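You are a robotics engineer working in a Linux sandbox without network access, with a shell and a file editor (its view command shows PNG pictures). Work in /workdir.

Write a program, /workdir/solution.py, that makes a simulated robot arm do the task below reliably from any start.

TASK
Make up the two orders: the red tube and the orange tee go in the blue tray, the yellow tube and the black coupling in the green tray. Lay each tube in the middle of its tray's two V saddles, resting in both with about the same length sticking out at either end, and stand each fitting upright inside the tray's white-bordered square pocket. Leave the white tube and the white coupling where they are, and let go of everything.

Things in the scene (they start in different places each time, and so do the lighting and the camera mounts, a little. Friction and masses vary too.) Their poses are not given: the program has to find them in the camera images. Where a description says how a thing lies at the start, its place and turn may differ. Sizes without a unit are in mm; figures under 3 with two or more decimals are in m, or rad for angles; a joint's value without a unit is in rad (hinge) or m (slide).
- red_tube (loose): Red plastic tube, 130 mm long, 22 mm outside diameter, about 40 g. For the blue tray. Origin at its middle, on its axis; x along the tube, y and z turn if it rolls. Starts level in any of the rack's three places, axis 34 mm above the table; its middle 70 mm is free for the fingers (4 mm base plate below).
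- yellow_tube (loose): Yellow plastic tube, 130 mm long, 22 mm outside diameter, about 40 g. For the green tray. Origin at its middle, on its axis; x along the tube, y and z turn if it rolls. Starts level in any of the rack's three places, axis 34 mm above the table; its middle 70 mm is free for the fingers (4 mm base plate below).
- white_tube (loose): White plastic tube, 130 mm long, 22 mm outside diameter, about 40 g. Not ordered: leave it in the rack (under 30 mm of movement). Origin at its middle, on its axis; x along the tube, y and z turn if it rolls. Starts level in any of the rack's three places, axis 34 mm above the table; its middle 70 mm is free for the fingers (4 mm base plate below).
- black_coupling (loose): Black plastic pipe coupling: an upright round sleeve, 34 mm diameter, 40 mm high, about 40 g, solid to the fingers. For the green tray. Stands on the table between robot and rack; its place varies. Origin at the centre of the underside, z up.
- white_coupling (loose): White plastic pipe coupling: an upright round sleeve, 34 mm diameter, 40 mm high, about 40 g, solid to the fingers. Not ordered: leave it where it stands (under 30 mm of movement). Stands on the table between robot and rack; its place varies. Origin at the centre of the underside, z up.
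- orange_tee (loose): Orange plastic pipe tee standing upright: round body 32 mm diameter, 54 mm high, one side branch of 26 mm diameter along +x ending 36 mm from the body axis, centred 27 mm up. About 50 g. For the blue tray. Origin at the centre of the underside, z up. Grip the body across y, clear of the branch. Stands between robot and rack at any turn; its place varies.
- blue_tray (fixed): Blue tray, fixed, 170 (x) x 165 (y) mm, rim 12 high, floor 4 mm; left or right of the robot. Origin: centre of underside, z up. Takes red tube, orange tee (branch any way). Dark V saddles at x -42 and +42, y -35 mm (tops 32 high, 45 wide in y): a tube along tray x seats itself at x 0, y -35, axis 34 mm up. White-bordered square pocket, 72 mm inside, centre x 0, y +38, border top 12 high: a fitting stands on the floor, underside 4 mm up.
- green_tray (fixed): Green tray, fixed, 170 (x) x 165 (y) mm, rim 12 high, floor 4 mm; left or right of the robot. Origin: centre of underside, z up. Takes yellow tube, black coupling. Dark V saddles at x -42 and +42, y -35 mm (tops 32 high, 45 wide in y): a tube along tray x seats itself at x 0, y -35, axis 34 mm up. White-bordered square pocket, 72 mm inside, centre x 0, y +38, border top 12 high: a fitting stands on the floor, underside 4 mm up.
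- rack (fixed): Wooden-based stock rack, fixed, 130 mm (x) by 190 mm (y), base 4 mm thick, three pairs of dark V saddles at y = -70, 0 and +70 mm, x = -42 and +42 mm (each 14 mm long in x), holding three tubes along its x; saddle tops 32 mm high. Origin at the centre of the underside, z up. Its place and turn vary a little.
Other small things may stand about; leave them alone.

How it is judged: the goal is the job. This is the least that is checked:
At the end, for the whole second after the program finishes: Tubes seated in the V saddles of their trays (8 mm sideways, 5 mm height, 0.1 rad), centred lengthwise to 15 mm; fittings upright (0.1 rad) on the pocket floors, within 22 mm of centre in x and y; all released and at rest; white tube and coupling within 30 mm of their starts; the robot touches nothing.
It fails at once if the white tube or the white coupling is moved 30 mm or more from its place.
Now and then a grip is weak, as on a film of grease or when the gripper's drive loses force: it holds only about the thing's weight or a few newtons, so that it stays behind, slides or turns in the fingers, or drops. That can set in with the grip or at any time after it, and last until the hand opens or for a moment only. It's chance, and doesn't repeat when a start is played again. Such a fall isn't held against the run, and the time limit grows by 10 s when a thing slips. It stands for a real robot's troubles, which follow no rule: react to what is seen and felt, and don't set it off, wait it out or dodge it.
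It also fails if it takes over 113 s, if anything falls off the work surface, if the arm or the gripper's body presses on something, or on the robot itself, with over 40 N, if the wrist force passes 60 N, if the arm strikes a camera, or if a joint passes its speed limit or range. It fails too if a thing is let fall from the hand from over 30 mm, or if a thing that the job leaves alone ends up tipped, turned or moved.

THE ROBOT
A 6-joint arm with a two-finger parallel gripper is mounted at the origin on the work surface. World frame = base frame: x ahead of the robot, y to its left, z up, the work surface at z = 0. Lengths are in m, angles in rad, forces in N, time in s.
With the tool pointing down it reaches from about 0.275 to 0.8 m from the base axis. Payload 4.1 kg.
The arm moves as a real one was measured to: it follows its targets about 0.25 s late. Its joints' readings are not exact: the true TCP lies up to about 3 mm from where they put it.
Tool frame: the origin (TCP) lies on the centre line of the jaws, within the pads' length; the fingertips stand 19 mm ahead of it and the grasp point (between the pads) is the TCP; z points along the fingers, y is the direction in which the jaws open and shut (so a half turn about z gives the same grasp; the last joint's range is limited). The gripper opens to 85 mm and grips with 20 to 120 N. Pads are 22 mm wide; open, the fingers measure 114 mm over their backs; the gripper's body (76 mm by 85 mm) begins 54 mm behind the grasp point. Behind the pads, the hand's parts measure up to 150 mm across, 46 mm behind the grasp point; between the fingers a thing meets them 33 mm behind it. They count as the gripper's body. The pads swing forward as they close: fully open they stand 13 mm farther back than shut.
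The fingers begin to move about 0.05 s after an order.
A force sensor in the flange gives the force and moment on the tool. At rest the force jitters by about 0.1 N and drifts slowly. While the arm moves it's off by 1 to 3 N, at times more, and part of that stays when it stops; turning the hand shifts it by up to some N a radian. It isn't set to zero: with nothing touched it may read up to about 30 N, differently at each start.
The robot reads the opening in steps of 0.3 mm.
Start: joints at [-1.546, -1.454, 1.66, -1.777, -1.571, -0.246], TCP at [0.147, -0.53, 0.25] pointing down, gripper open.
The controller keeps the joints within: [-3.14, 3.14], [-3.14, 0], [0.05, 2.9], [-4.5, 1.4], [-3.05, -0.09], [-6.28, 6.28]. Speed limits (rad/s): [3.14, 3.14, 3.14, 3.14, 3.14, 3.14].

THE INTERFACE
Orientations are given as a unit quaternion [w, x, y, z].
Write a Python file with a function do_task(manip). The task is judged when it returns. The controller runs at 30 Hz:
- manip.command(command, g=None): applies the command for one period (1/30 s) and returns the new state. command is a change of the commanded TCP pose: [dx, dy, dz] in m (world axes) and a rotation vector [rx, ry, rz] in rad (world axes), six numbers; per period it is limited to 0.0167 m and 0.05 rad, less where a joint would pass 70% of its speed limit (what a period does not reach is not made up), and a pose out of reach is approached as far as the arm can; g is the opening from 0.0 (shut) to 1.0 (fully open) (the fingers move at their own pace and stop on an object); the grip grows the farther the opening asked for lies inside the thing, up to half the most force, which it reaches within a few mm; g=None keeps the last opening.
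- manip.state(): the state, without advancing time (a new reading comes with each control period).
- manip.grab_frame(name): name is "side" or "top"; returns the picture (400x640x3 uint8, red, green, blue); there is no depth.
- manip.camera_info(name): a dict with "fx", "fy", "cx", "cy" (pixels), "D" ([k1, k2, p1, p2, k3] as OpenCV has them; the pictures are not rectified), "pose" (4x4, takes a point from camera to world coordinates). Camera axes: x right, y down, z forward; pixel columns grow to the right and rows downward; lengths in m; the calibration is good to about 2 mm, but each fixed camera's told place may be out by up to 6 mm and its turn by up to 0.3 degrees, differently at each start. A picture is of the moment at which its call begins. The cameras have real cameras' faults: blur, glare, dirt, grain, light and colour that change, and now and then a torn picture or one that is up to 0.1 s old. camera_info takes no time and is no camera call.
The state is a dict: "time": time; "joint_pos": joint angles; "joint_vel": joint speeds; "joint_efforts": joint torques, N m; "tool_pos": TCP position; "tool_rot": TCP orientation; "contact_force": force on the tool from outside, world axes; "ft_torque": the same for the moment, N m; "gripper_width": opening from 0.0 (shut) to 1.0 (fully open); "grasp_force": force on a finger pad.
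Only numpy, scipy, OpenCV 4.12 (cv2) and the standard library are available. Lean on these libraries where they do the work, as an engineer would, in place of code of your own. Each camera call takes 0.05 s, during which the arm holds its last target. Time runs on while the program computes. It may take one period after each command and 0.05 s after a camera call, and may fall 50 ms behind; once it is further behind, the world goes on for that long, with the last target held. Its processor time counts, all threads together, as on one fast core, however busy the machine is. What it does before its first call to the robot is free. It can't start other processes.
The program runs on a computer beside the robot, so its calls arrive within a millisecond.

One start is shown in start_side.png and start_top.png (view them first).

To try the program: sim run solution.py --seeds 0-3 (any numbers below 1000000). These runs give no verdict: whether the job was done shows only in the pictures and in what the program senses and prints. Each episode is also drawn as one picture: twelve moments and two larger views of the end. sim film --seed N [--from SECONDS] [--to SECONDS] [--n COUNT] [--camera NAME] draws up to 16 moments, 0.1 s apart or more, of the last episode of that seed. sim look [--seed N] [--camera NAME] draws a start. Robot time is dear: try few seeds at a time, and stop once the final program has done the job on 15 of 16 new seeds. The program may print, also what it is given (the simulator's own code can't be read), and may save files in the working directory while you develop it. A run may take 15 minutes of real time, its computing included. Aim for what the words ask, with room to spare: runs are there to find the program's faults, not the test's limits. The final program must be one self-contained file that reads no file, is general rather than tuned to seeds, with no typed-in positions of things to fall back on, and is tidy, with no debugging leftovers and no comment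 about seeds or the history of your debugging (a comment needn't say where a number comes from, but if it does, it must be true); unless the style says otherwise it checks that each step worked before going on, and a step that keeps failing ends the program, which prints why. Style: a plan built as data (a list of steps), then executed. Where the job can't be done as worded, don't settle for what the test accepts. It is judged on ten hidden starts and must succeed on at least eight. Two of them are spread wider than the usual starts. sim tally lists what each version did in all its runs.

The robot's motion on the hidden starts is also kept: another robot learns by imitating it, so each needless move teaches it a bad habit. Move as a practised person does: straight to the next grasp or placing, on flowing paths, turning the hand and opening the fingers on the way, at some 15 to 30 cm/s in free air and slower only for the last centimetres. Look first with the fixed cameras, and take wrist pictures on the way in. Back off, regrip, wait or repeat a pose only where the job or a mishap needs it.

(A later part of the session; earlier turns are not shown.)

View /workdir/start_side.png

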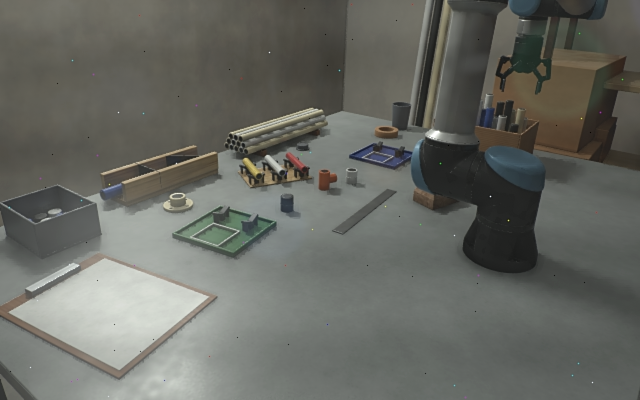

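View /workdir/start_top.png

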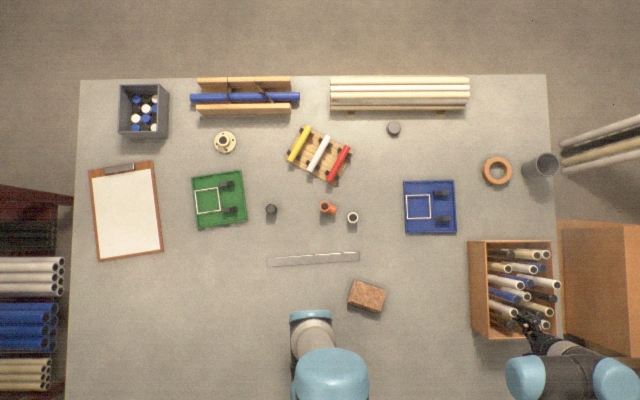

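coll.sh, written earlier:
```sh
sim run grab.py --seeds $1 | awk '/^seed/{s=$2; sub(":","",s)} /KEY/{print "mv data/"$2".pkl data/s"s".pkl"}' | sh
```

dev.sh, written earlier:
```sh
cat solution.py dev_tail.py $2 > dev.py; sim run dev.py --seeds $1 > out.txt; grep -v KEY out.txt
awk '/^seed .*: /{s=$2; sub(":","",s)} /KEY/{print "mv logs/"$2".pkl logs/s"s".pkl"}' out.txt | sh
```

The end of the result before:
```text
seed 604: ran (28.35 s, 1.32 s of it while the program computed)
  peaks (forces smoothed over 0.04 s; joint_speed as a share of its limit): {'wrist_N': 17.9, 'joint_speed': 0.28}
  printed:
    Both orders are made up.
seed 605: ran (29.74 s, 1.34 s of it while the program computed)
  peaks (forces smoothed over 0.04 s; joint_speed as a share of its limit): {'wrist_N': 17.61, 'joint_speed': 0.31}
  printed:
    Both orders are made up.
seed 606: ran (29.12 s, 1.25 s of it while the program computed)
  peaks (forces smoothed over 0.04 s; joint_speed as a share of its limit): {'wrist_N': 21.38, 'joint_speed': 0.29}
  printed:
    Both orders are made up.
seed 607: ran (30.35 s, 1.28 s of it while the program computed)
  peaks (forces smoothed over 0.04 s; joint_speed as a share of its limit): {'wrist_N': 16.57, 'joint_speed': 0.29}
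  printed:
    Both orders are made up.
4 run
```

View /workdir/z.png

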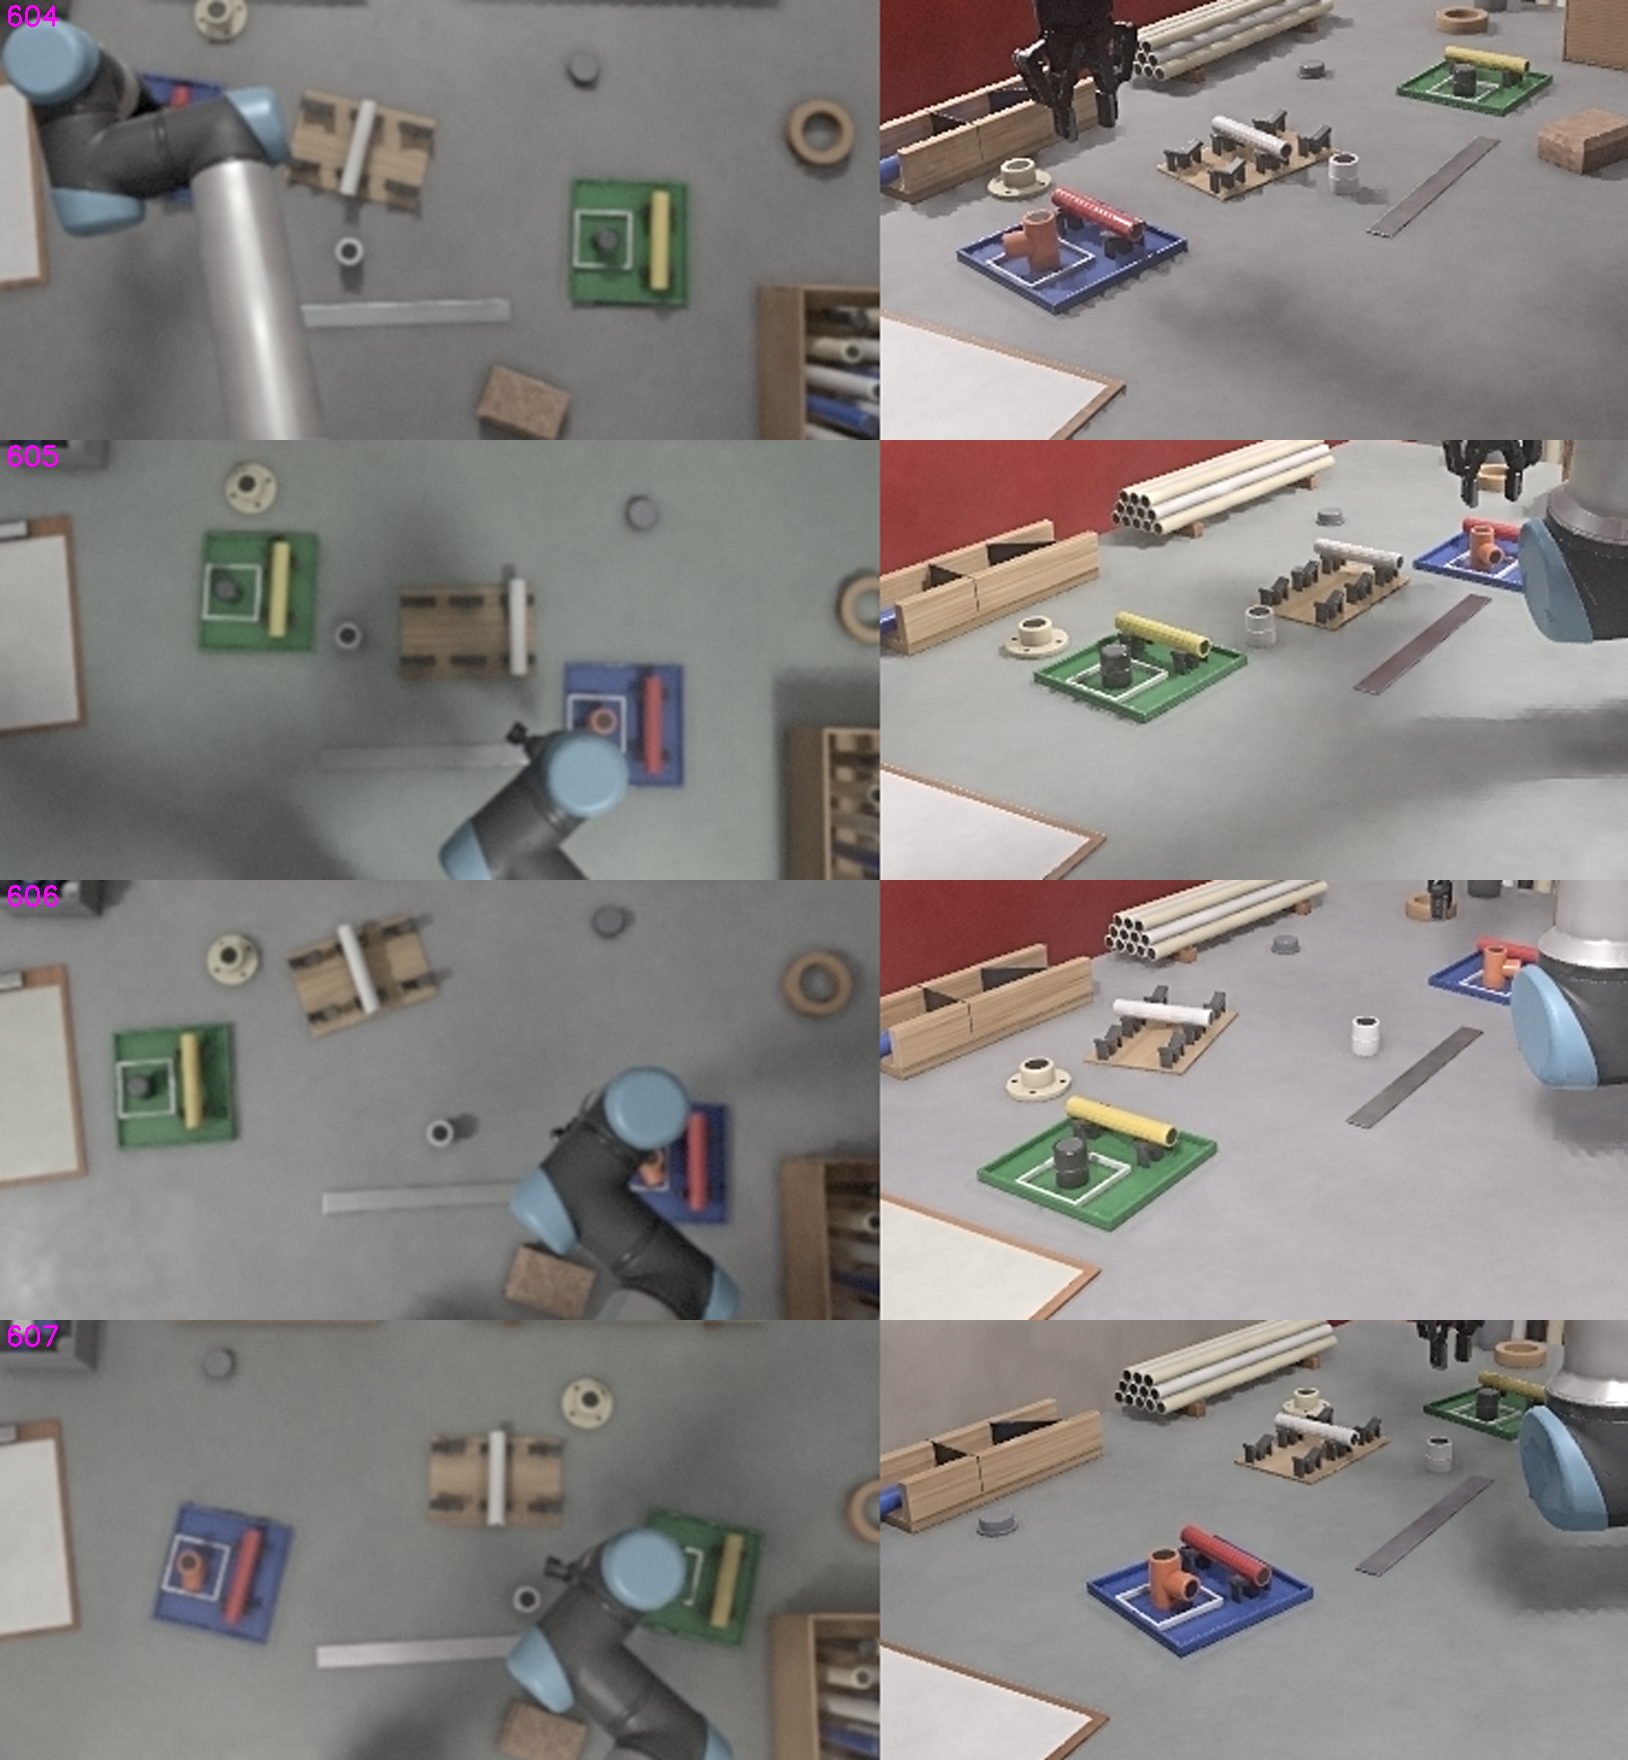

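```bash
cd /workdir && sim run solution.py --seeds 608-611 | grep -v drawn; python3 ends.py 608 609 610 611
```

View /workdir/z.png

```text
seed 608: ran (30.34 s, 1.34 s of it while the program computed)
  peaks (forces smoothed over 0.04 s; joint_speed as a share of its limit): {'wrist_N': 19.78, 'joint_speed': 0.44}
  printed:
    Both orders are made up.
seed 609: ran (28.31 s, 1.18 s of it while the program computed)
  peaks (forces smoothed over 0.04 s; joint_speed as a share of its limit): {'wrist_N': 17.28, 'joint_speed': 0.43}
  printed:
    Both orders are made up.
seed 610: ran (96.22 s, 13.56 s of it while the program computed)
  peaks (forces smoothed over 0.04 s; joint_speed as a share of its limit): {'wrist_N': 23.77, 'joint_speed': 0.55}
  printed:
    place red_tube: it slipped out of the fingers
    inspect orders: out of place: orange_tee
    pick orange_tee: the fingers closed to 40 mm, not 52
    place orange_tee: it was not felt to touch down
    recover orange_tee: no room for the fingers around the orange_tee
    recover orange_tee: no room for the fingers around the orange_tee
    Stopped: recover orange_tee keeps failing: no room for the fingers around the orange_tee
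seed 611: ran (27.48 s, 1.45 s of it while the program computed)
  peaks (forces smoothed over 0.04 s; joint_speed as a share of its limit): {'wrist_N': 13.38, 'joint_speed': 0.28}
  printed:
    Both orders are made up.
4 run
```

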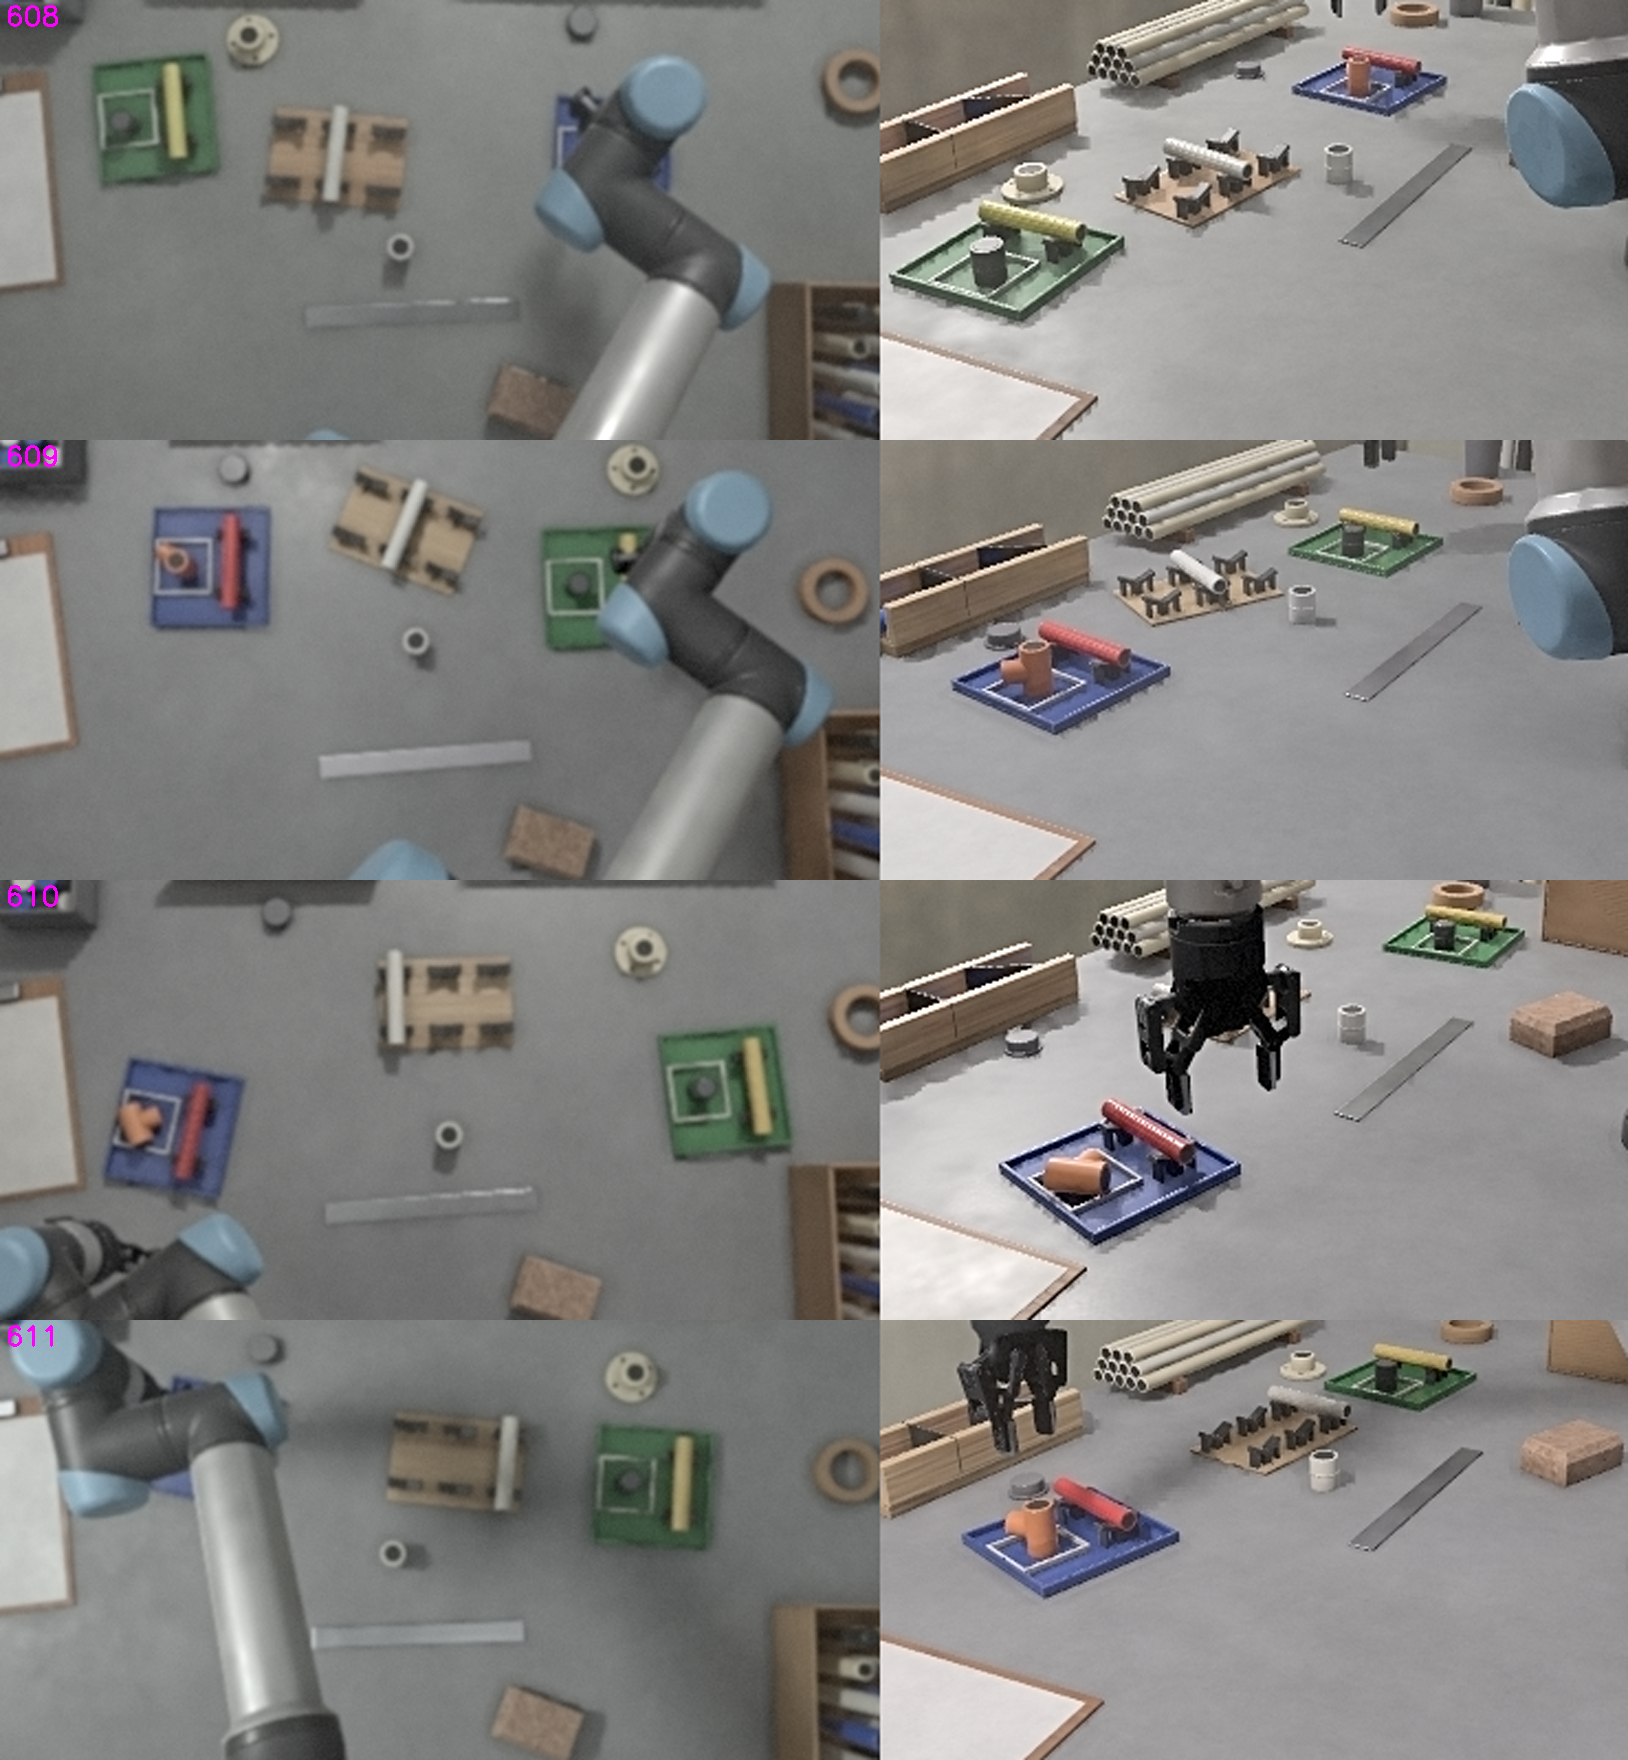

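```bash
cd /workdir && sim film --seed 610 --from 15 --to 52.5 --n 16 --camera side; sim film --seed 610 --from 52 --to 90 --n 16 --camera side; ls -t pics | head -2; python3 - <<'EOF'
import cv2,glob,os,numpy as np
T=[]
for p in sorted(glob.glob('pics/part_*_610.png'),key=os.path.getmtime)[-2:]:
    im=cv2.imread(p);h,w=im.shape[0]//4,im.shape[1]//4
    for i in range(16):
        t=im[i//4*h:i//4*h+h,i%4*w:i%4*w+w];c=cv2.resize(t[115:185,80:160],None,fx=3,fy=3,interpolation=cv2.INTER_CUBIC);c[:16,:70]=t[:16,:70];T.append(c)
cv2.imwrite('z.png',np.vstack([np.hstack(T[i:i+8]) for i in range(0,32,8)]))
EOF
```

View /workdir/z.png

```text
picture: /workdir/pics/part_5_610.png
picture: /workdir/pics/part_6_610.png
part_6_610.png
part_5_610.png
```

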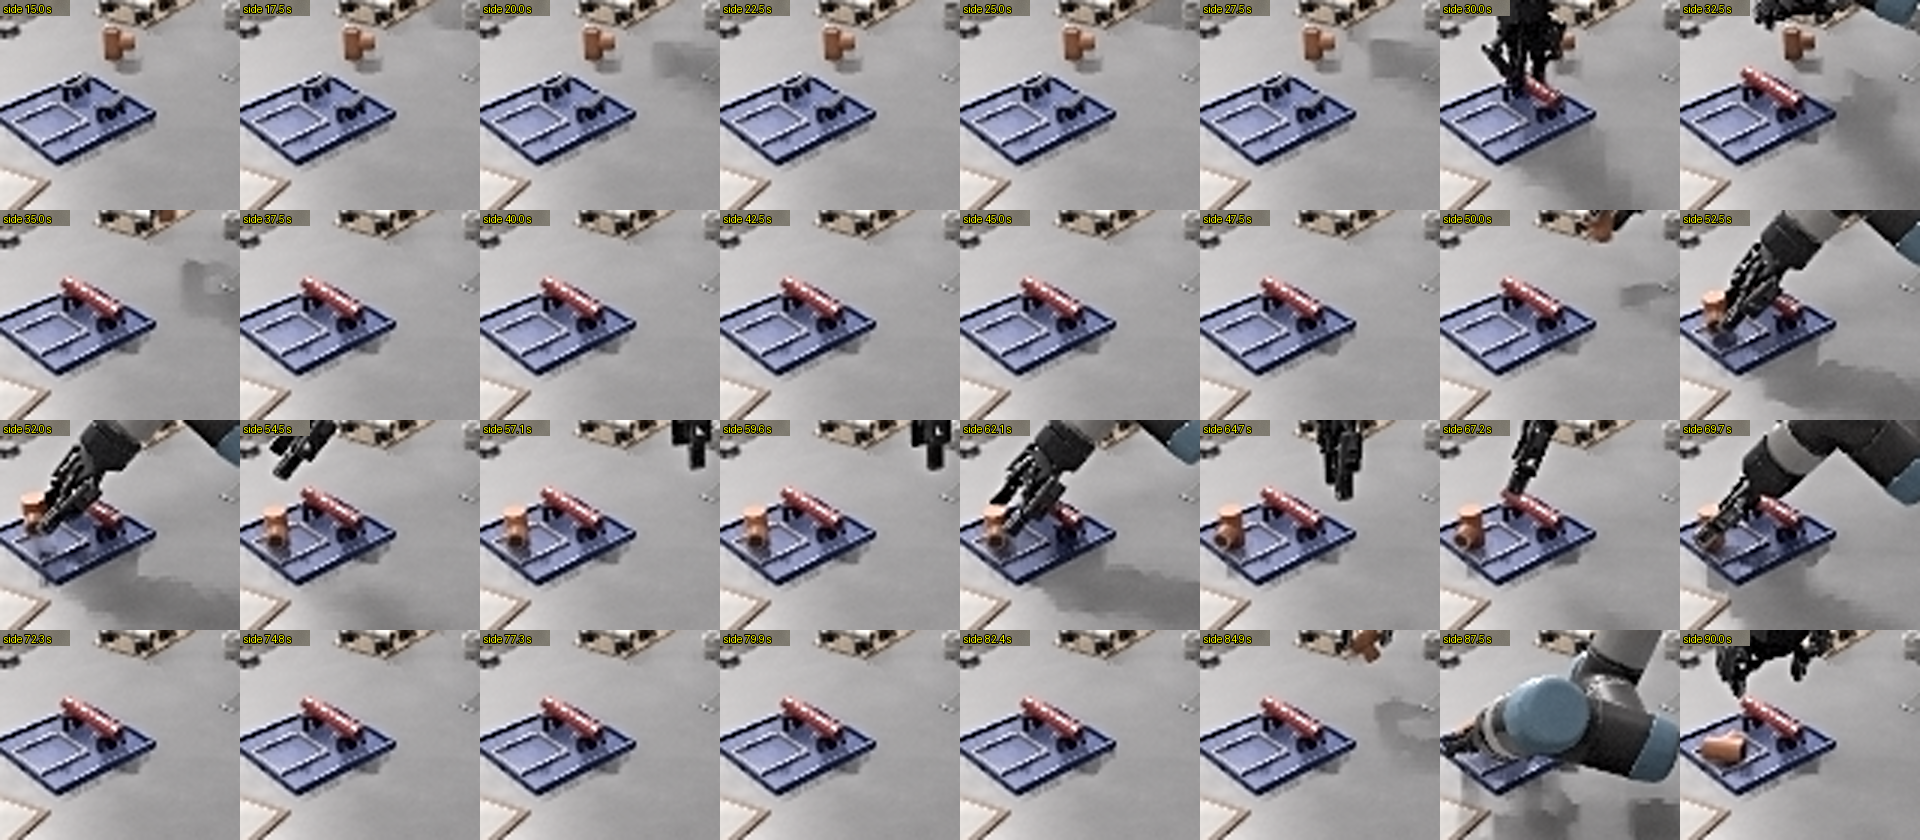

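```bash
cd /workdir && sim film --seed 610 --from 17 --to 27 --n 8 --camera top; sh coll.sh 610-610 >/dev/null; cat > ts2.py <<'EOF'
from aug import *
def g(s):
    j=V.Job(M(load(s,0)[0]));j.survey(None);t=j.scene['orange_tee'];vs=j.look();r=np.random.default_rng(s)
    try:u=V.relocate(vs,t,j.scene.values())
    except V.StepFailed:u=None
    a=[V.top_sign(vs,t),V.top_sign(vs,u)*np.sign(u.axis[2]) if u else 9,np.mean([V.top_sign(vs,t.moved(np.r_[r.normal(0,.003,2),0,0,0,0]))<0 for _ in range(10)])]
    c=j.scene['black_coupling']
    try:w=V.relocate(vs,c,j.scene.values())
    except V.StepFailed:w=None
    ok=[(x:=V.confirm(v,q,j.scene.values())) is not None and V.unmoved(x,q) for q in(t,c) for v in(vs,vs[1:])]
    vs[0].unhidden=vs[0].unhidden*0;a.append(V.top_sign(vs,t))
    return a+[(np.linalg.norm(x.pos-y.pos)*1e3+(0 if V.standing(x) else 1000)) if x else 9999 for x,y in((u,t),(w,c))]+ok
if __name__=='__main__':
    R=np.array(Pool(4).map(g,S));A=np.array(S)
    print('top wrong',A[R[:,0]<0],'after relocate',A[R[:,1]!=1],'perturbed %.3f'%R[:,2].mean(),'side wrong',A[R[:,3]<0],'of',(R[:,3]!=0).sum())
    for k,n in((4,'tee'),(5,'coupling')):print('relocate',n,[(int(s),round(x)) for s,x in zip(A,R[:,k]) if x>5])
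    print('confirm rate',R[:,6:].mean(0),R[S.index(610)])
EOF
python3 ts2.py
```

View /workdir/pics/part_7_610.png

```text
picture: /workdir/pics/part_7_610.png
top wrong [] after relocate [ 15  23  28  35  58 311 312 332 336 342 610] perturbed 0.074 side wrong [325] of 122
relocate tee [(15, 23), (23, 25), (28, 22), (35, 18), (58, 1011), (66, 1011), (311, 25), (312, 19), (330, 1007), (332, 21), (336, 1008), (342, 21), (610, 21)]
relocate coupling [(15, 1008), (33, 1011), (34, 1009), (39, 1012), (53, 1010), (62, 6), (301, 1010), (307, 1006), (311, 1012), (332, 1009)]
confirm rate [1.         0.92682927 1.         0.97560976] [ 1.         -1.          0.          1.         20.75424527  0.37498255
  1.          0.          1.          0.        ]
```

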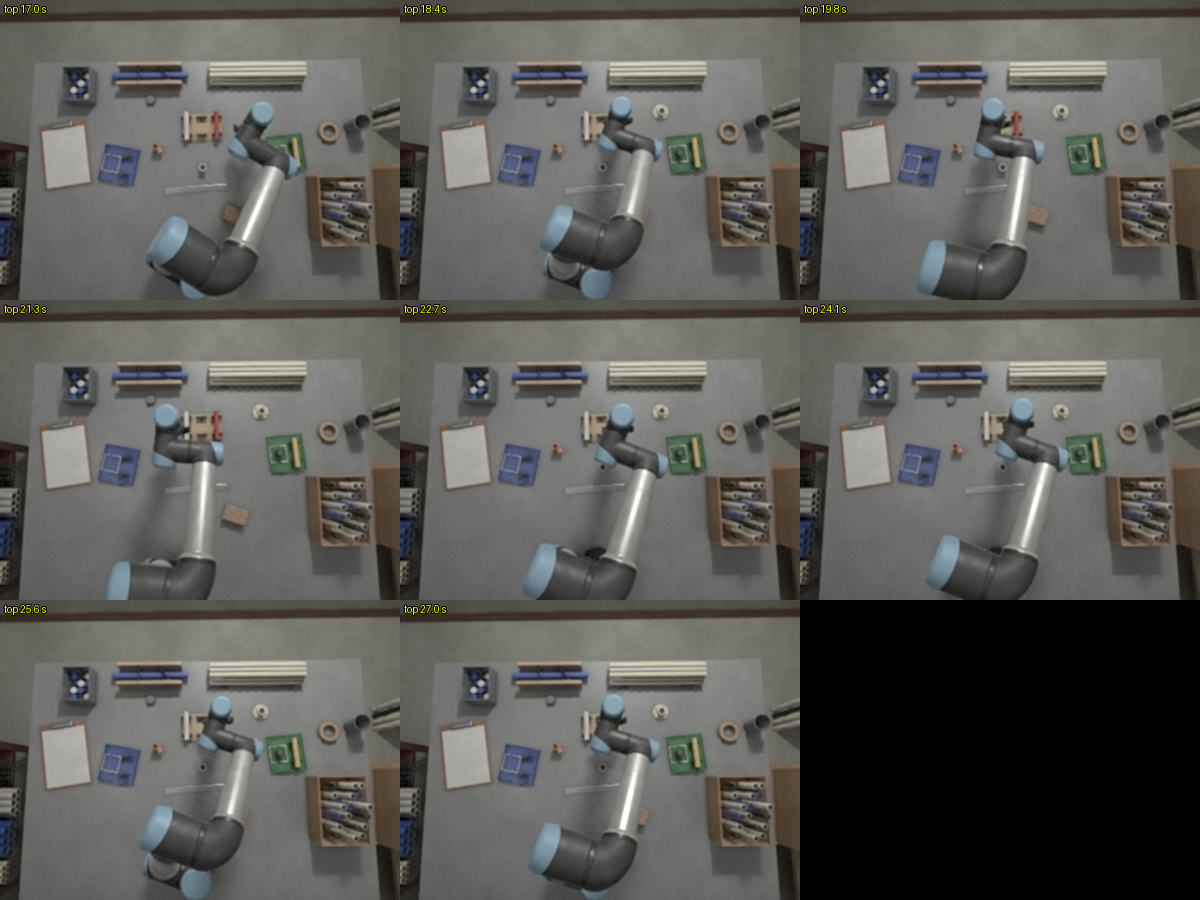

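```bash
cd /workdir && cp solution.py sol_v3.bak && python3 - <<'EOF'
from ed import rep,between
rep('''def along_sight(thing, camera):''','''def settle_tee(views, tee, scene):
    """Refit a standing tee, trying other turns and also its body and branch swapped."""
    rivals = [likeliest(views, spun(tee, 0.0), scene), likeliest(views, spun(tee, 0.012)[4:9], scene)]
    return likeliest(views, [fit(views, rival, scene, PLANAR) for rival in rivals], scene)


def along_sight(thing, camera):''')
between('''    rivals = [likeliest(views, spun(tee, 0.0), known)''','''    scene[white.name] =''','''    scene[tee.name] = settle_tee(views, tee, known)
''')
rep('''def relocate_fitting(views, lost, scene, weight):
    """Find a lump of the right colour first, and then the attitude that fits it."""''','''def relocate_fitting(views, lost, scene, weight, last_rest):
    """Find a lump of the right colour first, and then the attitude that fits it."""''')
between('''    upright = refined([on_end[0]''','''def hovering''','''    starts = [resting(on_end, HEIGHT[lost.kind] / 2)]
    starts += [pose for pose in (lost, last_rest) if standing(pose) and np.linalg.norm(pose.pos - middle) < 0.04]
    upright = refined(starts, PLANAR)
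    if lost.kind == "tee":
        upright = settle_tee(views, upright, others)
    upright = refined([upright, on_end[0]], LEVEL)
    fallen = refined(poses[:3] + [resting(on_side, DIAMETER[lost.kind] / 2)], FREE)
    DBG.append((misfit(upright) / misfit(fallen), upright, fallen))
    return upright if standing(fallen) or misfit(upright) < 1.15 * misfit(fallen) else fallen

DBG=[]
def relocate(views, lost, scene, last_rest):
    """Find a loose thing again, however it lies, favouring the places where it was lost and last at rest."""
    distance = np.linalg.norm(GRID - lost.pos[:2], axis=-1)
    if lost.kind == "tube":
        thing = relocate_tube(views, lost, scene, 1 / (1 + (distance / 0.5) ** 2))
    else:
        thing = relocate_fitting(views, lost, scene, 1 / (1 + (distance / 0.25) ** 2), last_rest)
    require(max(Patch(view, [thing], scene).explained(thing) for view in views), 0.3, lost.name)
    return raised(thing, views[0].camera, -hovering(thing, scene))


''')
EOF
cat > ts3.py <<'EOF'
from aug import *
import rl
def g(s):
    j=V.Job(M(load(s,0)[0]));j.survey(None);vs=j.look();r=np.random.default_rng(s);o=[]
    for n in('orange_tee','black_coupling'):
        t=j.scene[n];far=t.moved(np.r_[.04,.04,.004,0,0,1])
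        for hint in(t.moved(np.r_[r.normal(0,.002,2),0,0,0,r.normal(0,.1)]),far):
            try:u=V.relocate(vs,far,j.scene.values(),hint)
            except V.StepFailed:o.append((9999,0,0,0,0,0));continue
            q,up,fa=V.DBG[-1];o.append((np.linalg.norm(u.pos-t.pos)*1e3,V.standing(u),q,np.linalg.norm(up.pos-t.pos)*1e3,fa.axis[2],V.hovering(fa,j.scene.values())*1e3))
    return o
def h(f):
    log,fr,info,scs=pickle.load(open(f,'rb'));o=[]
    jobs=sorted({(b//6,a.split()[1]) for a,b,c in scs if a.startswith('recover') and a.split()[1] in('orange_tee','black_coupling') and b+6<=len(fr)})
    if jobs:at=rl.load(f)
    for k,n in jobs:
        vs,sc=at(k)
        try:t=V.relocate(vs,sc[n],sc.values(),sc[n])
        except V.StepFailed:continue
        o.append('%s:%d:%s %.2f z%.2f'%(f[5:-4],k,n[:3],V.DBG[-1][0],t.axis[2]))
    return o
if __name__=='__main__':
    P=Pool(4);R=np.array(P.map(g,S))
    for k,n in enumerate(['tee hint','tee none','cpl hint','cpl none']):print(n,[(s,R[i,k].round(2).tolist()) for i,s in enumerate(S) if R[i,k,0]>5 or not R[i,k,1]])
    print(sum(P.map(h,sorted(glob.glob('logs/[de]*.pkl'))),[]))
EOF
python3 ts3.py
```

```text
tee hint []
tee none [(58, [10.95, 0.0, 1.52, 21.98, 0.94, -5.66])]
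cpl hint [(15, [9999.0, 0.0, 0.0, 0.0, 0.0, 0.0]), (39, [12.1, 0.0, 2.0, 3.53, 0.91, -9.81]), (53, [10.03, 0.0, 1.37, 1.44, 0.89, -10.83]), (307, [5.96, 0.0, 1.39, 2.08, 0.97, -5.24]), (311, [11.95, 0.0, 1.76, 0.42, 0.74, -13.71]), (332, [9.33, 0.0, 2.2, 0.58, 0.88, -11.37])]
cpl none [(15, [9999.0, 0.0, 0.0, 0.0, 0.0, 0.0]), (39, [12.1, 0.0, 3.76, 21.93, 0.91, -9.81]), (53, [10.03, 0.0, 1.4, 2.36, 0.89, -10.83]), (62, [6.43, 1.0, 1.58, 6.64, 0.98, -1.48]), (301, [9.66, 0.0, 1.59, 17.89, 0.92, -9.38]), (307, [5.96, 0.0, 1.39, 2.08, 0.97, -5.24]), (311, [11.95, 0.0, 1.76, 0.48, 0.74, -13.71]), (332, [9.33, 0.0, 2.22, 0.8, 0.88, -11.37])]
['d4:1:bla 1.17 z1.00', 'd4:3:ora 0.44 z1.00', 'd4:5:ora 0.44 z1.00', 'd4:6:ora 0.41 z1.00', 'd6:1:bla 2.16 z0.05', 'd6:6:ora 3.62 z0.40', 'd6:8:ora 3.63 z0.41', 'd6:9:ora 3.66 z0.41', 'e10:1:ora 5.86 z0.12', 'e10:3:bla 6.82 z0.02', 'e6:1:bla 2.19 z-0.14', 'e6:3:ora 0.81 z1.00', 'e7:1:ora 1.03 z1.00', 'e7:2:bla 1.36 z1.00', 'e7:3:bla 1.12 z1.00', 'e9:1:ora 5.06 z0.00', 'e9:3:ora 0.99 z1.00']
```

```bash
cd /workdir && python3 - <<'EOF'
from ed import rep,between
rep('''    others, rated = [thing for thing in scene if thing.name != lost.name], []
''','''    matches.append((matches[0][0], replace(matches[0][1], pos=np.r_[last_rest.pos[:2], 0.018])))
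    others, rated = [thing for thing in scene if thing.name != lost.name], []
''')
rep('''        return min((fit(views, pose, others, freedoms, margin=4) for pose in starts), key=misfit)
''','''        fitted = [fit(views, pose, others, freedoms, margin=4) for pose in starts]
        return min((raised(pose, top.camera, -hovering(pose, others)) for pose in fitted), key=misfit)
''')
rep('favouring the places where it was lost and last at rest.','favouring the place where it was lost.')
EOF
python3 ts3.py
```

```text
tee hint []
tee none [(1, [9999.0, 0.0, 0.0, 0.0, 0.0, 0.0]), (36, [54.04, 0.0, 1.51, 56.82, 0.63, 0.0]), (56, [9999.0, 0.0, 0.0, 0.0, 0.0, 0.0]), (58, [21.93, 1.0, 1.01, 21.93, 0.94, 0.0]), (63, [9999.0, 0.0, 0.0, 0.0, 0.0, 0.0]), (307, [41.59, 1.0, 1.34, 41.59, 0.99, 0.0]), (313, [9999.0, 0.0, 0.0, 0.0, 0.0, 0.0]), (331, [9999.0, 0.0, 0.0, 0.0, 0.0, 0.0])]
cpl hint []
cpl none [(15, [9999.0, 0.0, 0.0, 0.0, 0.0, 0.0]), (39, [22.72, 1.0, 1.3, 22.72, 0.98, 0.0]), (44, [34.6, 1.0, 0.62, 34.6, 0.8, 0.0]), (62, [6.43, 1.0, 1.44, 6.43, 0.98, 0.0]), (301, [23.18, 1.0, 0.54, 23.18, 0.16, 0.0])]
['d4:1:bla 1.17 z1.00', 'd4:3:ora 0.44 z1.00', 'd4:5:ora 0.39 z1.00', 'd4:6:ora 0.41 z1.00', 'd6:1:bla 2.19 z0.05', 'd6:6:ora 3.66 z0.40', 'd6:8:ora 3.68 z0.41', 'd6:9:ora 3.70 z0.41', 'e10:1:ora 5.04 z0.13', 'e10:3:bla 5.46 z0.02', 'e6:1:bla 2.38 z-0.10', 'e6:3:ora 0.87 z1.00', 'e7:1:ora 1.00 z1.00', 'e7:2:bla 1.58 z1.00', 'e7:3:bla 0.83 z1.00', 'e9:1:ora 5.32 z0.00', 'e9:3:ora 0.98 z1.00']
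```

```bash
cd /workdir && python3 - <<'EOF'
from ed import rep,between
rep('''    matches.append((matches[0][0], replace(matches[0][1], pos=np.r_[last_rest.pos[:2], 0.018])))
''','')
between('''    """Find a loose thing again, however''','''    require(max(Patch(view, [thing], scene).explained(thing) for view in views), 0.3''','''    """Find a loose thing again, however it lies, favouring the places where it was lost and last at rest."""
    def near(pose, reach):
        return 1 / (1 + (np.linalg.norm(GRID - pose.pos[:2], axis=-1) / reach) ** 2)

    if lost.kind == "tube":
        thing = relocate_tube(views, lost, scene, near(lost, 0.5))
    else:
        thing = relocate_fitting(views, lost, scene, near(lost, 0.25) + near(last_rest, 0.02), last_rest)
''')
EOF
python3 ts3.py
```

```text
tee hint []
tee none [(58, [21.91, 1.0, 0.9, 21.91, 0.94, 0.0])]
cpl hint []
cpl none [(39, [22.72, 1.0, 1.3, 22.72, 0.98, 0.0]), (62, [6.43, 1.0, 1.44, 6.43, 0.98, 0.0]), (301, [23.18, 1.0, 0.54, 23.18, 0.16, 0.0])]
['d4:1:bla 1.17 z1.00', 'd4:3:ora 0.44 z1.00', 'd4:5:ora 0.39 z1.00', 'd4:6:ora 0.41 z1.00', 'd6:1:bla 2.18 z0.05', 'd6:6:ora 3.66 z0.40', 'd6:8:ora 3.68 z0.41', 'd6:9:ora 3.83 z0.41', 'e10:1:ora 5.14 z0.13', 'e10:3:bla 5.46 z0.02', 'e6:1:bla 2.38 z-0.10', 'e6:3:ora 0.87 z1.00', 'e7:1:ora 1.00 z1.00', 'e7:2:bla 0.88 z1.00', 'e7:3:bla 0.83 z1.00', 'e9:1:ora 5.32 z0.00', 'e9:3:ora 0.98 z1.00']
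```

```bash
cd /workdir && python3 - <<'EOF'
from ed import rep,between
rep('''    DBG.append((misfit(upright) / misfit(fallen), upright, fallen))
''','')
rep('DBG=[]\n','\n')
rep('''        self.doubtful = set() ''','''        self.last_rests = {}                # each thing's pose before it was last picked up
        self.doubtful = set() ''')
rep('''    def pick(self, step):
        self.reach(step)
''','''    def pick(self, step):
        self.last_rests[step.name] = self.scene[step.name]
        self.reach(step)
''')
rep('''        for attempt in range(5):
            before, viewpoint''','''        expected = [self.scene[name], self.last_rests.get(name, self.scene[name])]
        for attempt in range(5):
            before, viewpoint''')
rep('relocate(views, before, self.scene.values())','relocate(views, before, self.scene.values(), expected[1])')
rep('''            if not standing(thing):
                self.toppled.add(name)
''','''            far = all(np.linalg.norm(thing.pos - pose.pos) > 0.03 for pose in expected)
            if not standing(thing) or (far and thing.kind == "tee"):
                self.toppled.add(name)
''')
rep('''if name in self.toppled or thing.kind == "tee" else 0''','''if name in self.toppled else 0''')
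rep('# fittings that were found lying','# fittings that may have been turned over')
EOF
sed -i 's/V.relocate(vs,sc\[n\],sc.values())/V.relocate(vs,sc[n],sc.values(),sc[n])/' rl.py; grep -n DBG solution.py; awk 'length>120{print FNR}' solution.py; python3 aug.py 0; cat hook1.py; cat > hook7.py <<'EOF'
_N=Counter();_DONE=set()
def HOOK(p,g):
    a,_,n=p.tag.partition(' ')
    if a=='recover':_DONE.add(n)
    if a=='place' and n in('red_tube','orange_tee','black_coupling') and n not in _DONE:
        if p.m.state()['tool_pos'][2]<.078:return (DIAMETER[n.split('_')[1]]+.006)/.085
    return g
EOF
sh dev.sh 610-610 hook7.py; python3 ends.py 610
```

View /workdir/z.png

```text
0 of 122
DROPS={'orange_tee':0.7,'black_coupling':0.8};T0={}
def HOOK(p,g):
    a,n=p.tag.split(' ')
    if a=='place' and n in DROPS:
        t=p.m.state()['time'];T0.setdefault(n,t)
        if DROPS[n]<t-T0[n]<DROPS[n]+.3: return (DIAMETER[n.split('_')[1]]+.004)/.085
    return g
seed 610: ran (53.7 s, 4.83 s of it while the program computed)
  peaks (forces smoothed over 0.04 s; joint_speed as a share of its limit): {'wrist_N': 18.18, 'joint_speed': 0.49}
  printed:
    5.5 pick black_coupling dF [-6.2  1.  11.5] grip 59 w 32.5 bias [0. 0. 0.]
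    6.5 place black_coupling dF [ 1.2  0.5 -2.1] grip 0 w 40.1 dz 47.3 gmin 59
    place black_coupling: it slipped out of the fingers
       relocate black_coupling [513.7 -51.1  20. ] axis [  0.   0. 100.] off [ 46.8 323.7  -4. ]
    7.6 recover black_coupling dF [ 0.6 -2.1 -0. ] grip 0 w 22.0 bias [0. 0. 0.]
    11.9 pick black_coupling dF [-6.4  2.3  9.1] grip 59 w 32.5 bias [0. 0. 0.]
    15.5 place black_coupling dF [-7.1  7.1 19.7] grip 17 w 33.4 dz -0.3 gmin 15
    18.9 pick yellow_tube dF [-1.7  2.3  4.5] grip 15 w 21.3 bias [0. 0. 0.]
    22.4 place yellow_tube dF [-0.7  0.8  7.5] grip 17 w 21.3 dz -0.1 gmin 24
    25.6 pick red_tube dF [-0.8 -2.9  4.1] grip 14 w 21.3 bias [0. 0. 0.]
    26.4 place red_tube dF [ 2.5 -1.6  1.1] grip 0 w 28.0 dz 40.7 gmin 58
    place red_tube: it slipped out of the fingers
       relocate red_tube [629.9 -92.5  34. ] axis [100.    2.3   0. ] off [ 263.8 -377.6    0. ]
       relocate red_tube [629.9 -92.4  34. ] axis [100.    2.3   0. ] off [ 263.9 -377.5    0. ]
    27.8 recover red_tube dF [-1.3  0.3 -1.9] grip 0 w 9.9 bias [0. 0. 0.]
    32.1 pick red_tube dF [-1.   0.3  3.9] grip 14 w 21.3 bias [0. 0. 0.]
    36.2 place red_tube dF [-8.8 -4.8 19.2] grip 18 w 21.3 dz 0.5 gmin 17
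    38.8 pick orange_tee dF [-1.3  0.6  3.2] grip 59 w 30.6 bias [0. 0. 0.]
    39.7 place orange_tee dF [2.1 1.1 1.6] grip 0 w 32.2 dz 52.3 gmin 59
    place orange_tee: it slipped out of the fingers
       relocate orange_tee [534.3 186.4  27. ] axis [  0.   0. 100.] off [ 115.  -196.1   -4. ]
    41.1 recover orange_tee dF [-1.4  0.  -2.7] grip 0 w 20.1 bias [0. 0. 0.]
    45.4 pick orange_tee dF [-1.2  3.3  2.7] grip 1 w 34.4 bias [0. 0. 0.]
    48.8 place orange_tee dF [-6.8 -4.1 17.5] grip 16 w 31.5 dz -0.2 gmin 15
       confirm red_tube [0.0, 1.0] [-8.7  3.3  0. ] yaw 0.01
       confirm yellow_tube [1.0, 1.0] [ 0. -1.  0.] yaw -0.00
       confirm orange_tee [0.0, 1.0] [-7.7  5.   0. ] yaw 0.11
       confirm black_coupling [1.0, 1.0] [ 2.6 -0.2  0. ] yaw 0.00
       relocate red_tube [446.5 329.6  34. ] axis [-98.   19.9   0. ] off [ 0.6 -0.1  0. ]
    51.8 inspect orders dF [-1.6 -0.1 -3.3] grip 0 w 51.9 bias [0. 0. 0.]
    Both orders are made up.
seed 610 drawn, picture: /workdir/pics/film_184_610.png
1 run
```

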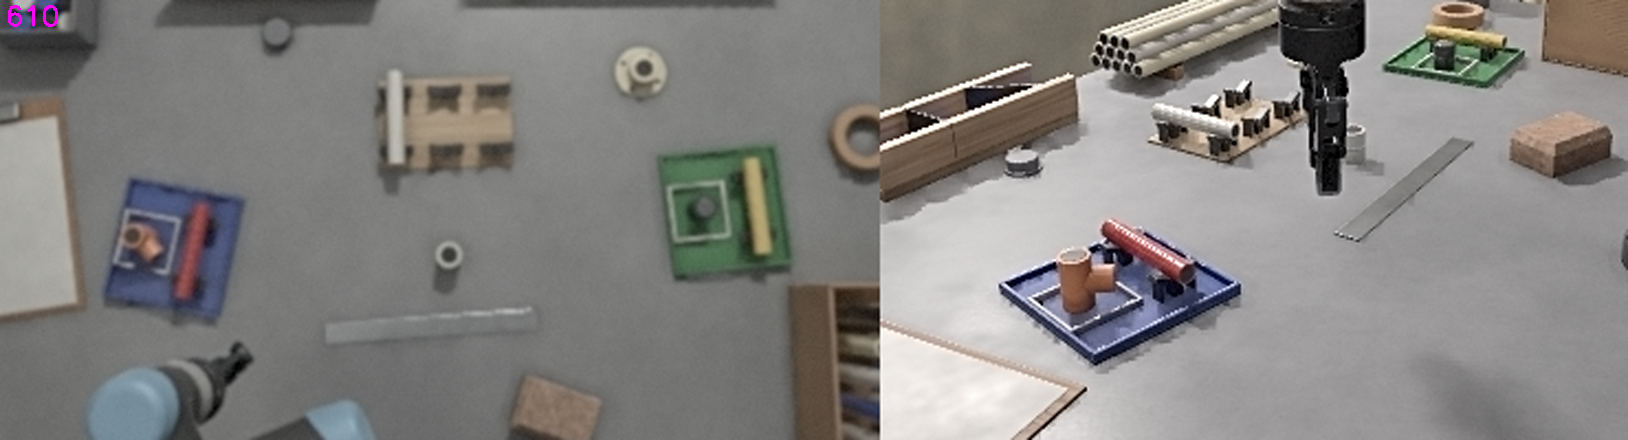

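```bash
cd /workdir && cat > ts4.py <<'EOF'
from aug import *
import rl
def g(s):
    j=V.Job(M(load(s,0)[0]));j.survey(None);vs=j.look();o=[]
    for n in('red_tube','yellow_tube'):
        t=j.scene[n]
        try:u=V.relocate(vs,t.moved(np.r_[-.02,.03,0,0,0,.2]),j.scene.values(),t);d=np.linalg.norm(u.pos-t.pos)*1e3
        except V.StepFailed:d=9999
        if d>4:o.append((s,n,round(d),((u.pos-t.pos)*1e3).round().tolist() if d<9999 else 0))
    return o
def h(f):
    log,fr,info,scs=pickle.load(open(f,'rb'));o=[]
    if not scs[-1][0].startswith('inspect'):return o
    vs,sc=rl.load(f)(len(fr)//6-1)
    for n in V.ORDERS:
        if V.exposure(vs[0],sc[n])>.9:
            try:u=V.relocate(vs,sc[n],sc.values(),sc[n]);o.append((f[5:-4],n,bool(V.delivered(u,sc[V.ORDERS[n]])),((u.pos-sc[n].pos)*1e3).round().tolist(),u.axis.round(2).tolist()))
            except V.StepFailed:o.append((f,n,False))
    return o
if __name__=='__main__':
    P=Pool(4);print(sum(P.map(g,S),[]));R=sum(P.map(h,sorted(glob.glob('logs/s*.pkl'))),[]);print(len(R),[r for r in R if not r[2]])
EOF
python3 ts4.py
```

```text
[(25, 'yellow_tube', 4, [3.0, -1.0, 3.0]), (39, 'yellow_tube', 9, [1.0, -1.0, 9.0]), (41, 'yellow_tube', 5, [1.0, 1.0, -5.0]), (43, 'red_tube', 14, [-1.0, -2.0, 14.0]), (54, 'yellow_tube', 6, [3.0, 0.0, -5.0]), (69, 'red_tube', 13, [-0.0, -1.0, 13.0]), (103, 'yellow_tube', 108, [45.0, -97.0, -19.0]), (313, 'yellow_tube', 9999, 0), (345, 'red_tube', 38, [-5.0, -4.0, 37.0])]
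50 [('s2', 'orange_tee', False, [-20.0, -15.0, -7.0], [0.98, -0.16, -0.14])]
```

```bash
cd /workdir && python3 - <<'EOF'
from ed import rep,between
between('def relocate_tube','def relocate_fitting','''def over_saddles(tube, scene):
    """Whether a level tube lies along a pair of saddles and reaches over both."""
    return any((np.abs(holder.to_local(tube.pos)[:2] - (0, y)) < (0.022, 0.008)).all()
               and abs(tube.axis @ holder.rot.apply(X)) > np.cos(0.1)
               for holder in scene for y in {"tray": [SEAT[1]], "rack": RACK_PLACES}.get(holder.kind, []))


def relocate_tube(views, lost, scene, weight):
    """A tube that is seen over a pair of saddles must be seated in them. Elsewhere its height has to be fitted."""
    top = views[0]
    (_, match), = search(top, lost.name, TUBE_RADIUS, np.arange(18) * np.pi / 18, weight=weight)
    seated = fit([top], raised(match, top.camera, SEAT[2] - TUBE_RADIUS), scene, PLANAR)
    if over_saddles(seated, scene):
        return seated
    poses = [raised(match, top.camera, rise).moved(np.r_[0, 0, 0, match.rot.apply(pitch * Y)])
             for rise in np.arange(0, 0.06, 0.007) for pitch in (0, -0.15, 0.15, -0.3, 0.3)]
    return fit(views, fit(views, likeliest(views, poses, scene), scene, LEVEL), scene, FREE)


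''')
rep('near(lost, 0.5))','near(lost, 0.5) + near(last_rest, 0.02))')
EOF
python3 ts4.py; awk 'length>120{print FNR}' solution.py; cp sol_v3.bak oldsol.py; python3 - <<'EOF'
import rl,glob,pickle,numpy as np,oldsol,solution
n=0
for f in sorted(glob.glob('logs/*.pkl')):
    log,fr,info,scs=pickle.load(open(f,'rb'))
    jobs=sorted({(b//6,a.split()[1]) for a,b,c in scs if a.startswith('recover') and 'tube' in a and b+6<=len(fr)})
    if not jobs:continue
    out=[]
    for V in(oldsol,solution):
        rl.V=V;at=rl.load(f);o=[]
        for k,name in jobs:
            vs,sc=at(k);o.append(V.relocate(vs,sc[name],sc.values(),*([sc[name]] if V is solution else [])))
        out.append(o)
    for j,a,b in zip(jobs,*out):
        n+=1
        if np.linalg.norm(a.pos-b.pos)>.002 or abs(a.axis@b.axis)<.995:print(f,j,*[((t.pos*1e3).round(),t.axis.round(2)) for t in(a,b)])
print(n,'compared')
EOF
rm oldsol.py
```

```text
[]
50 [('s2', 'orange_tee', False, [-20.0, -15.0, -7.0], [0.98, -0.16, -0.14])]
11 compared
```

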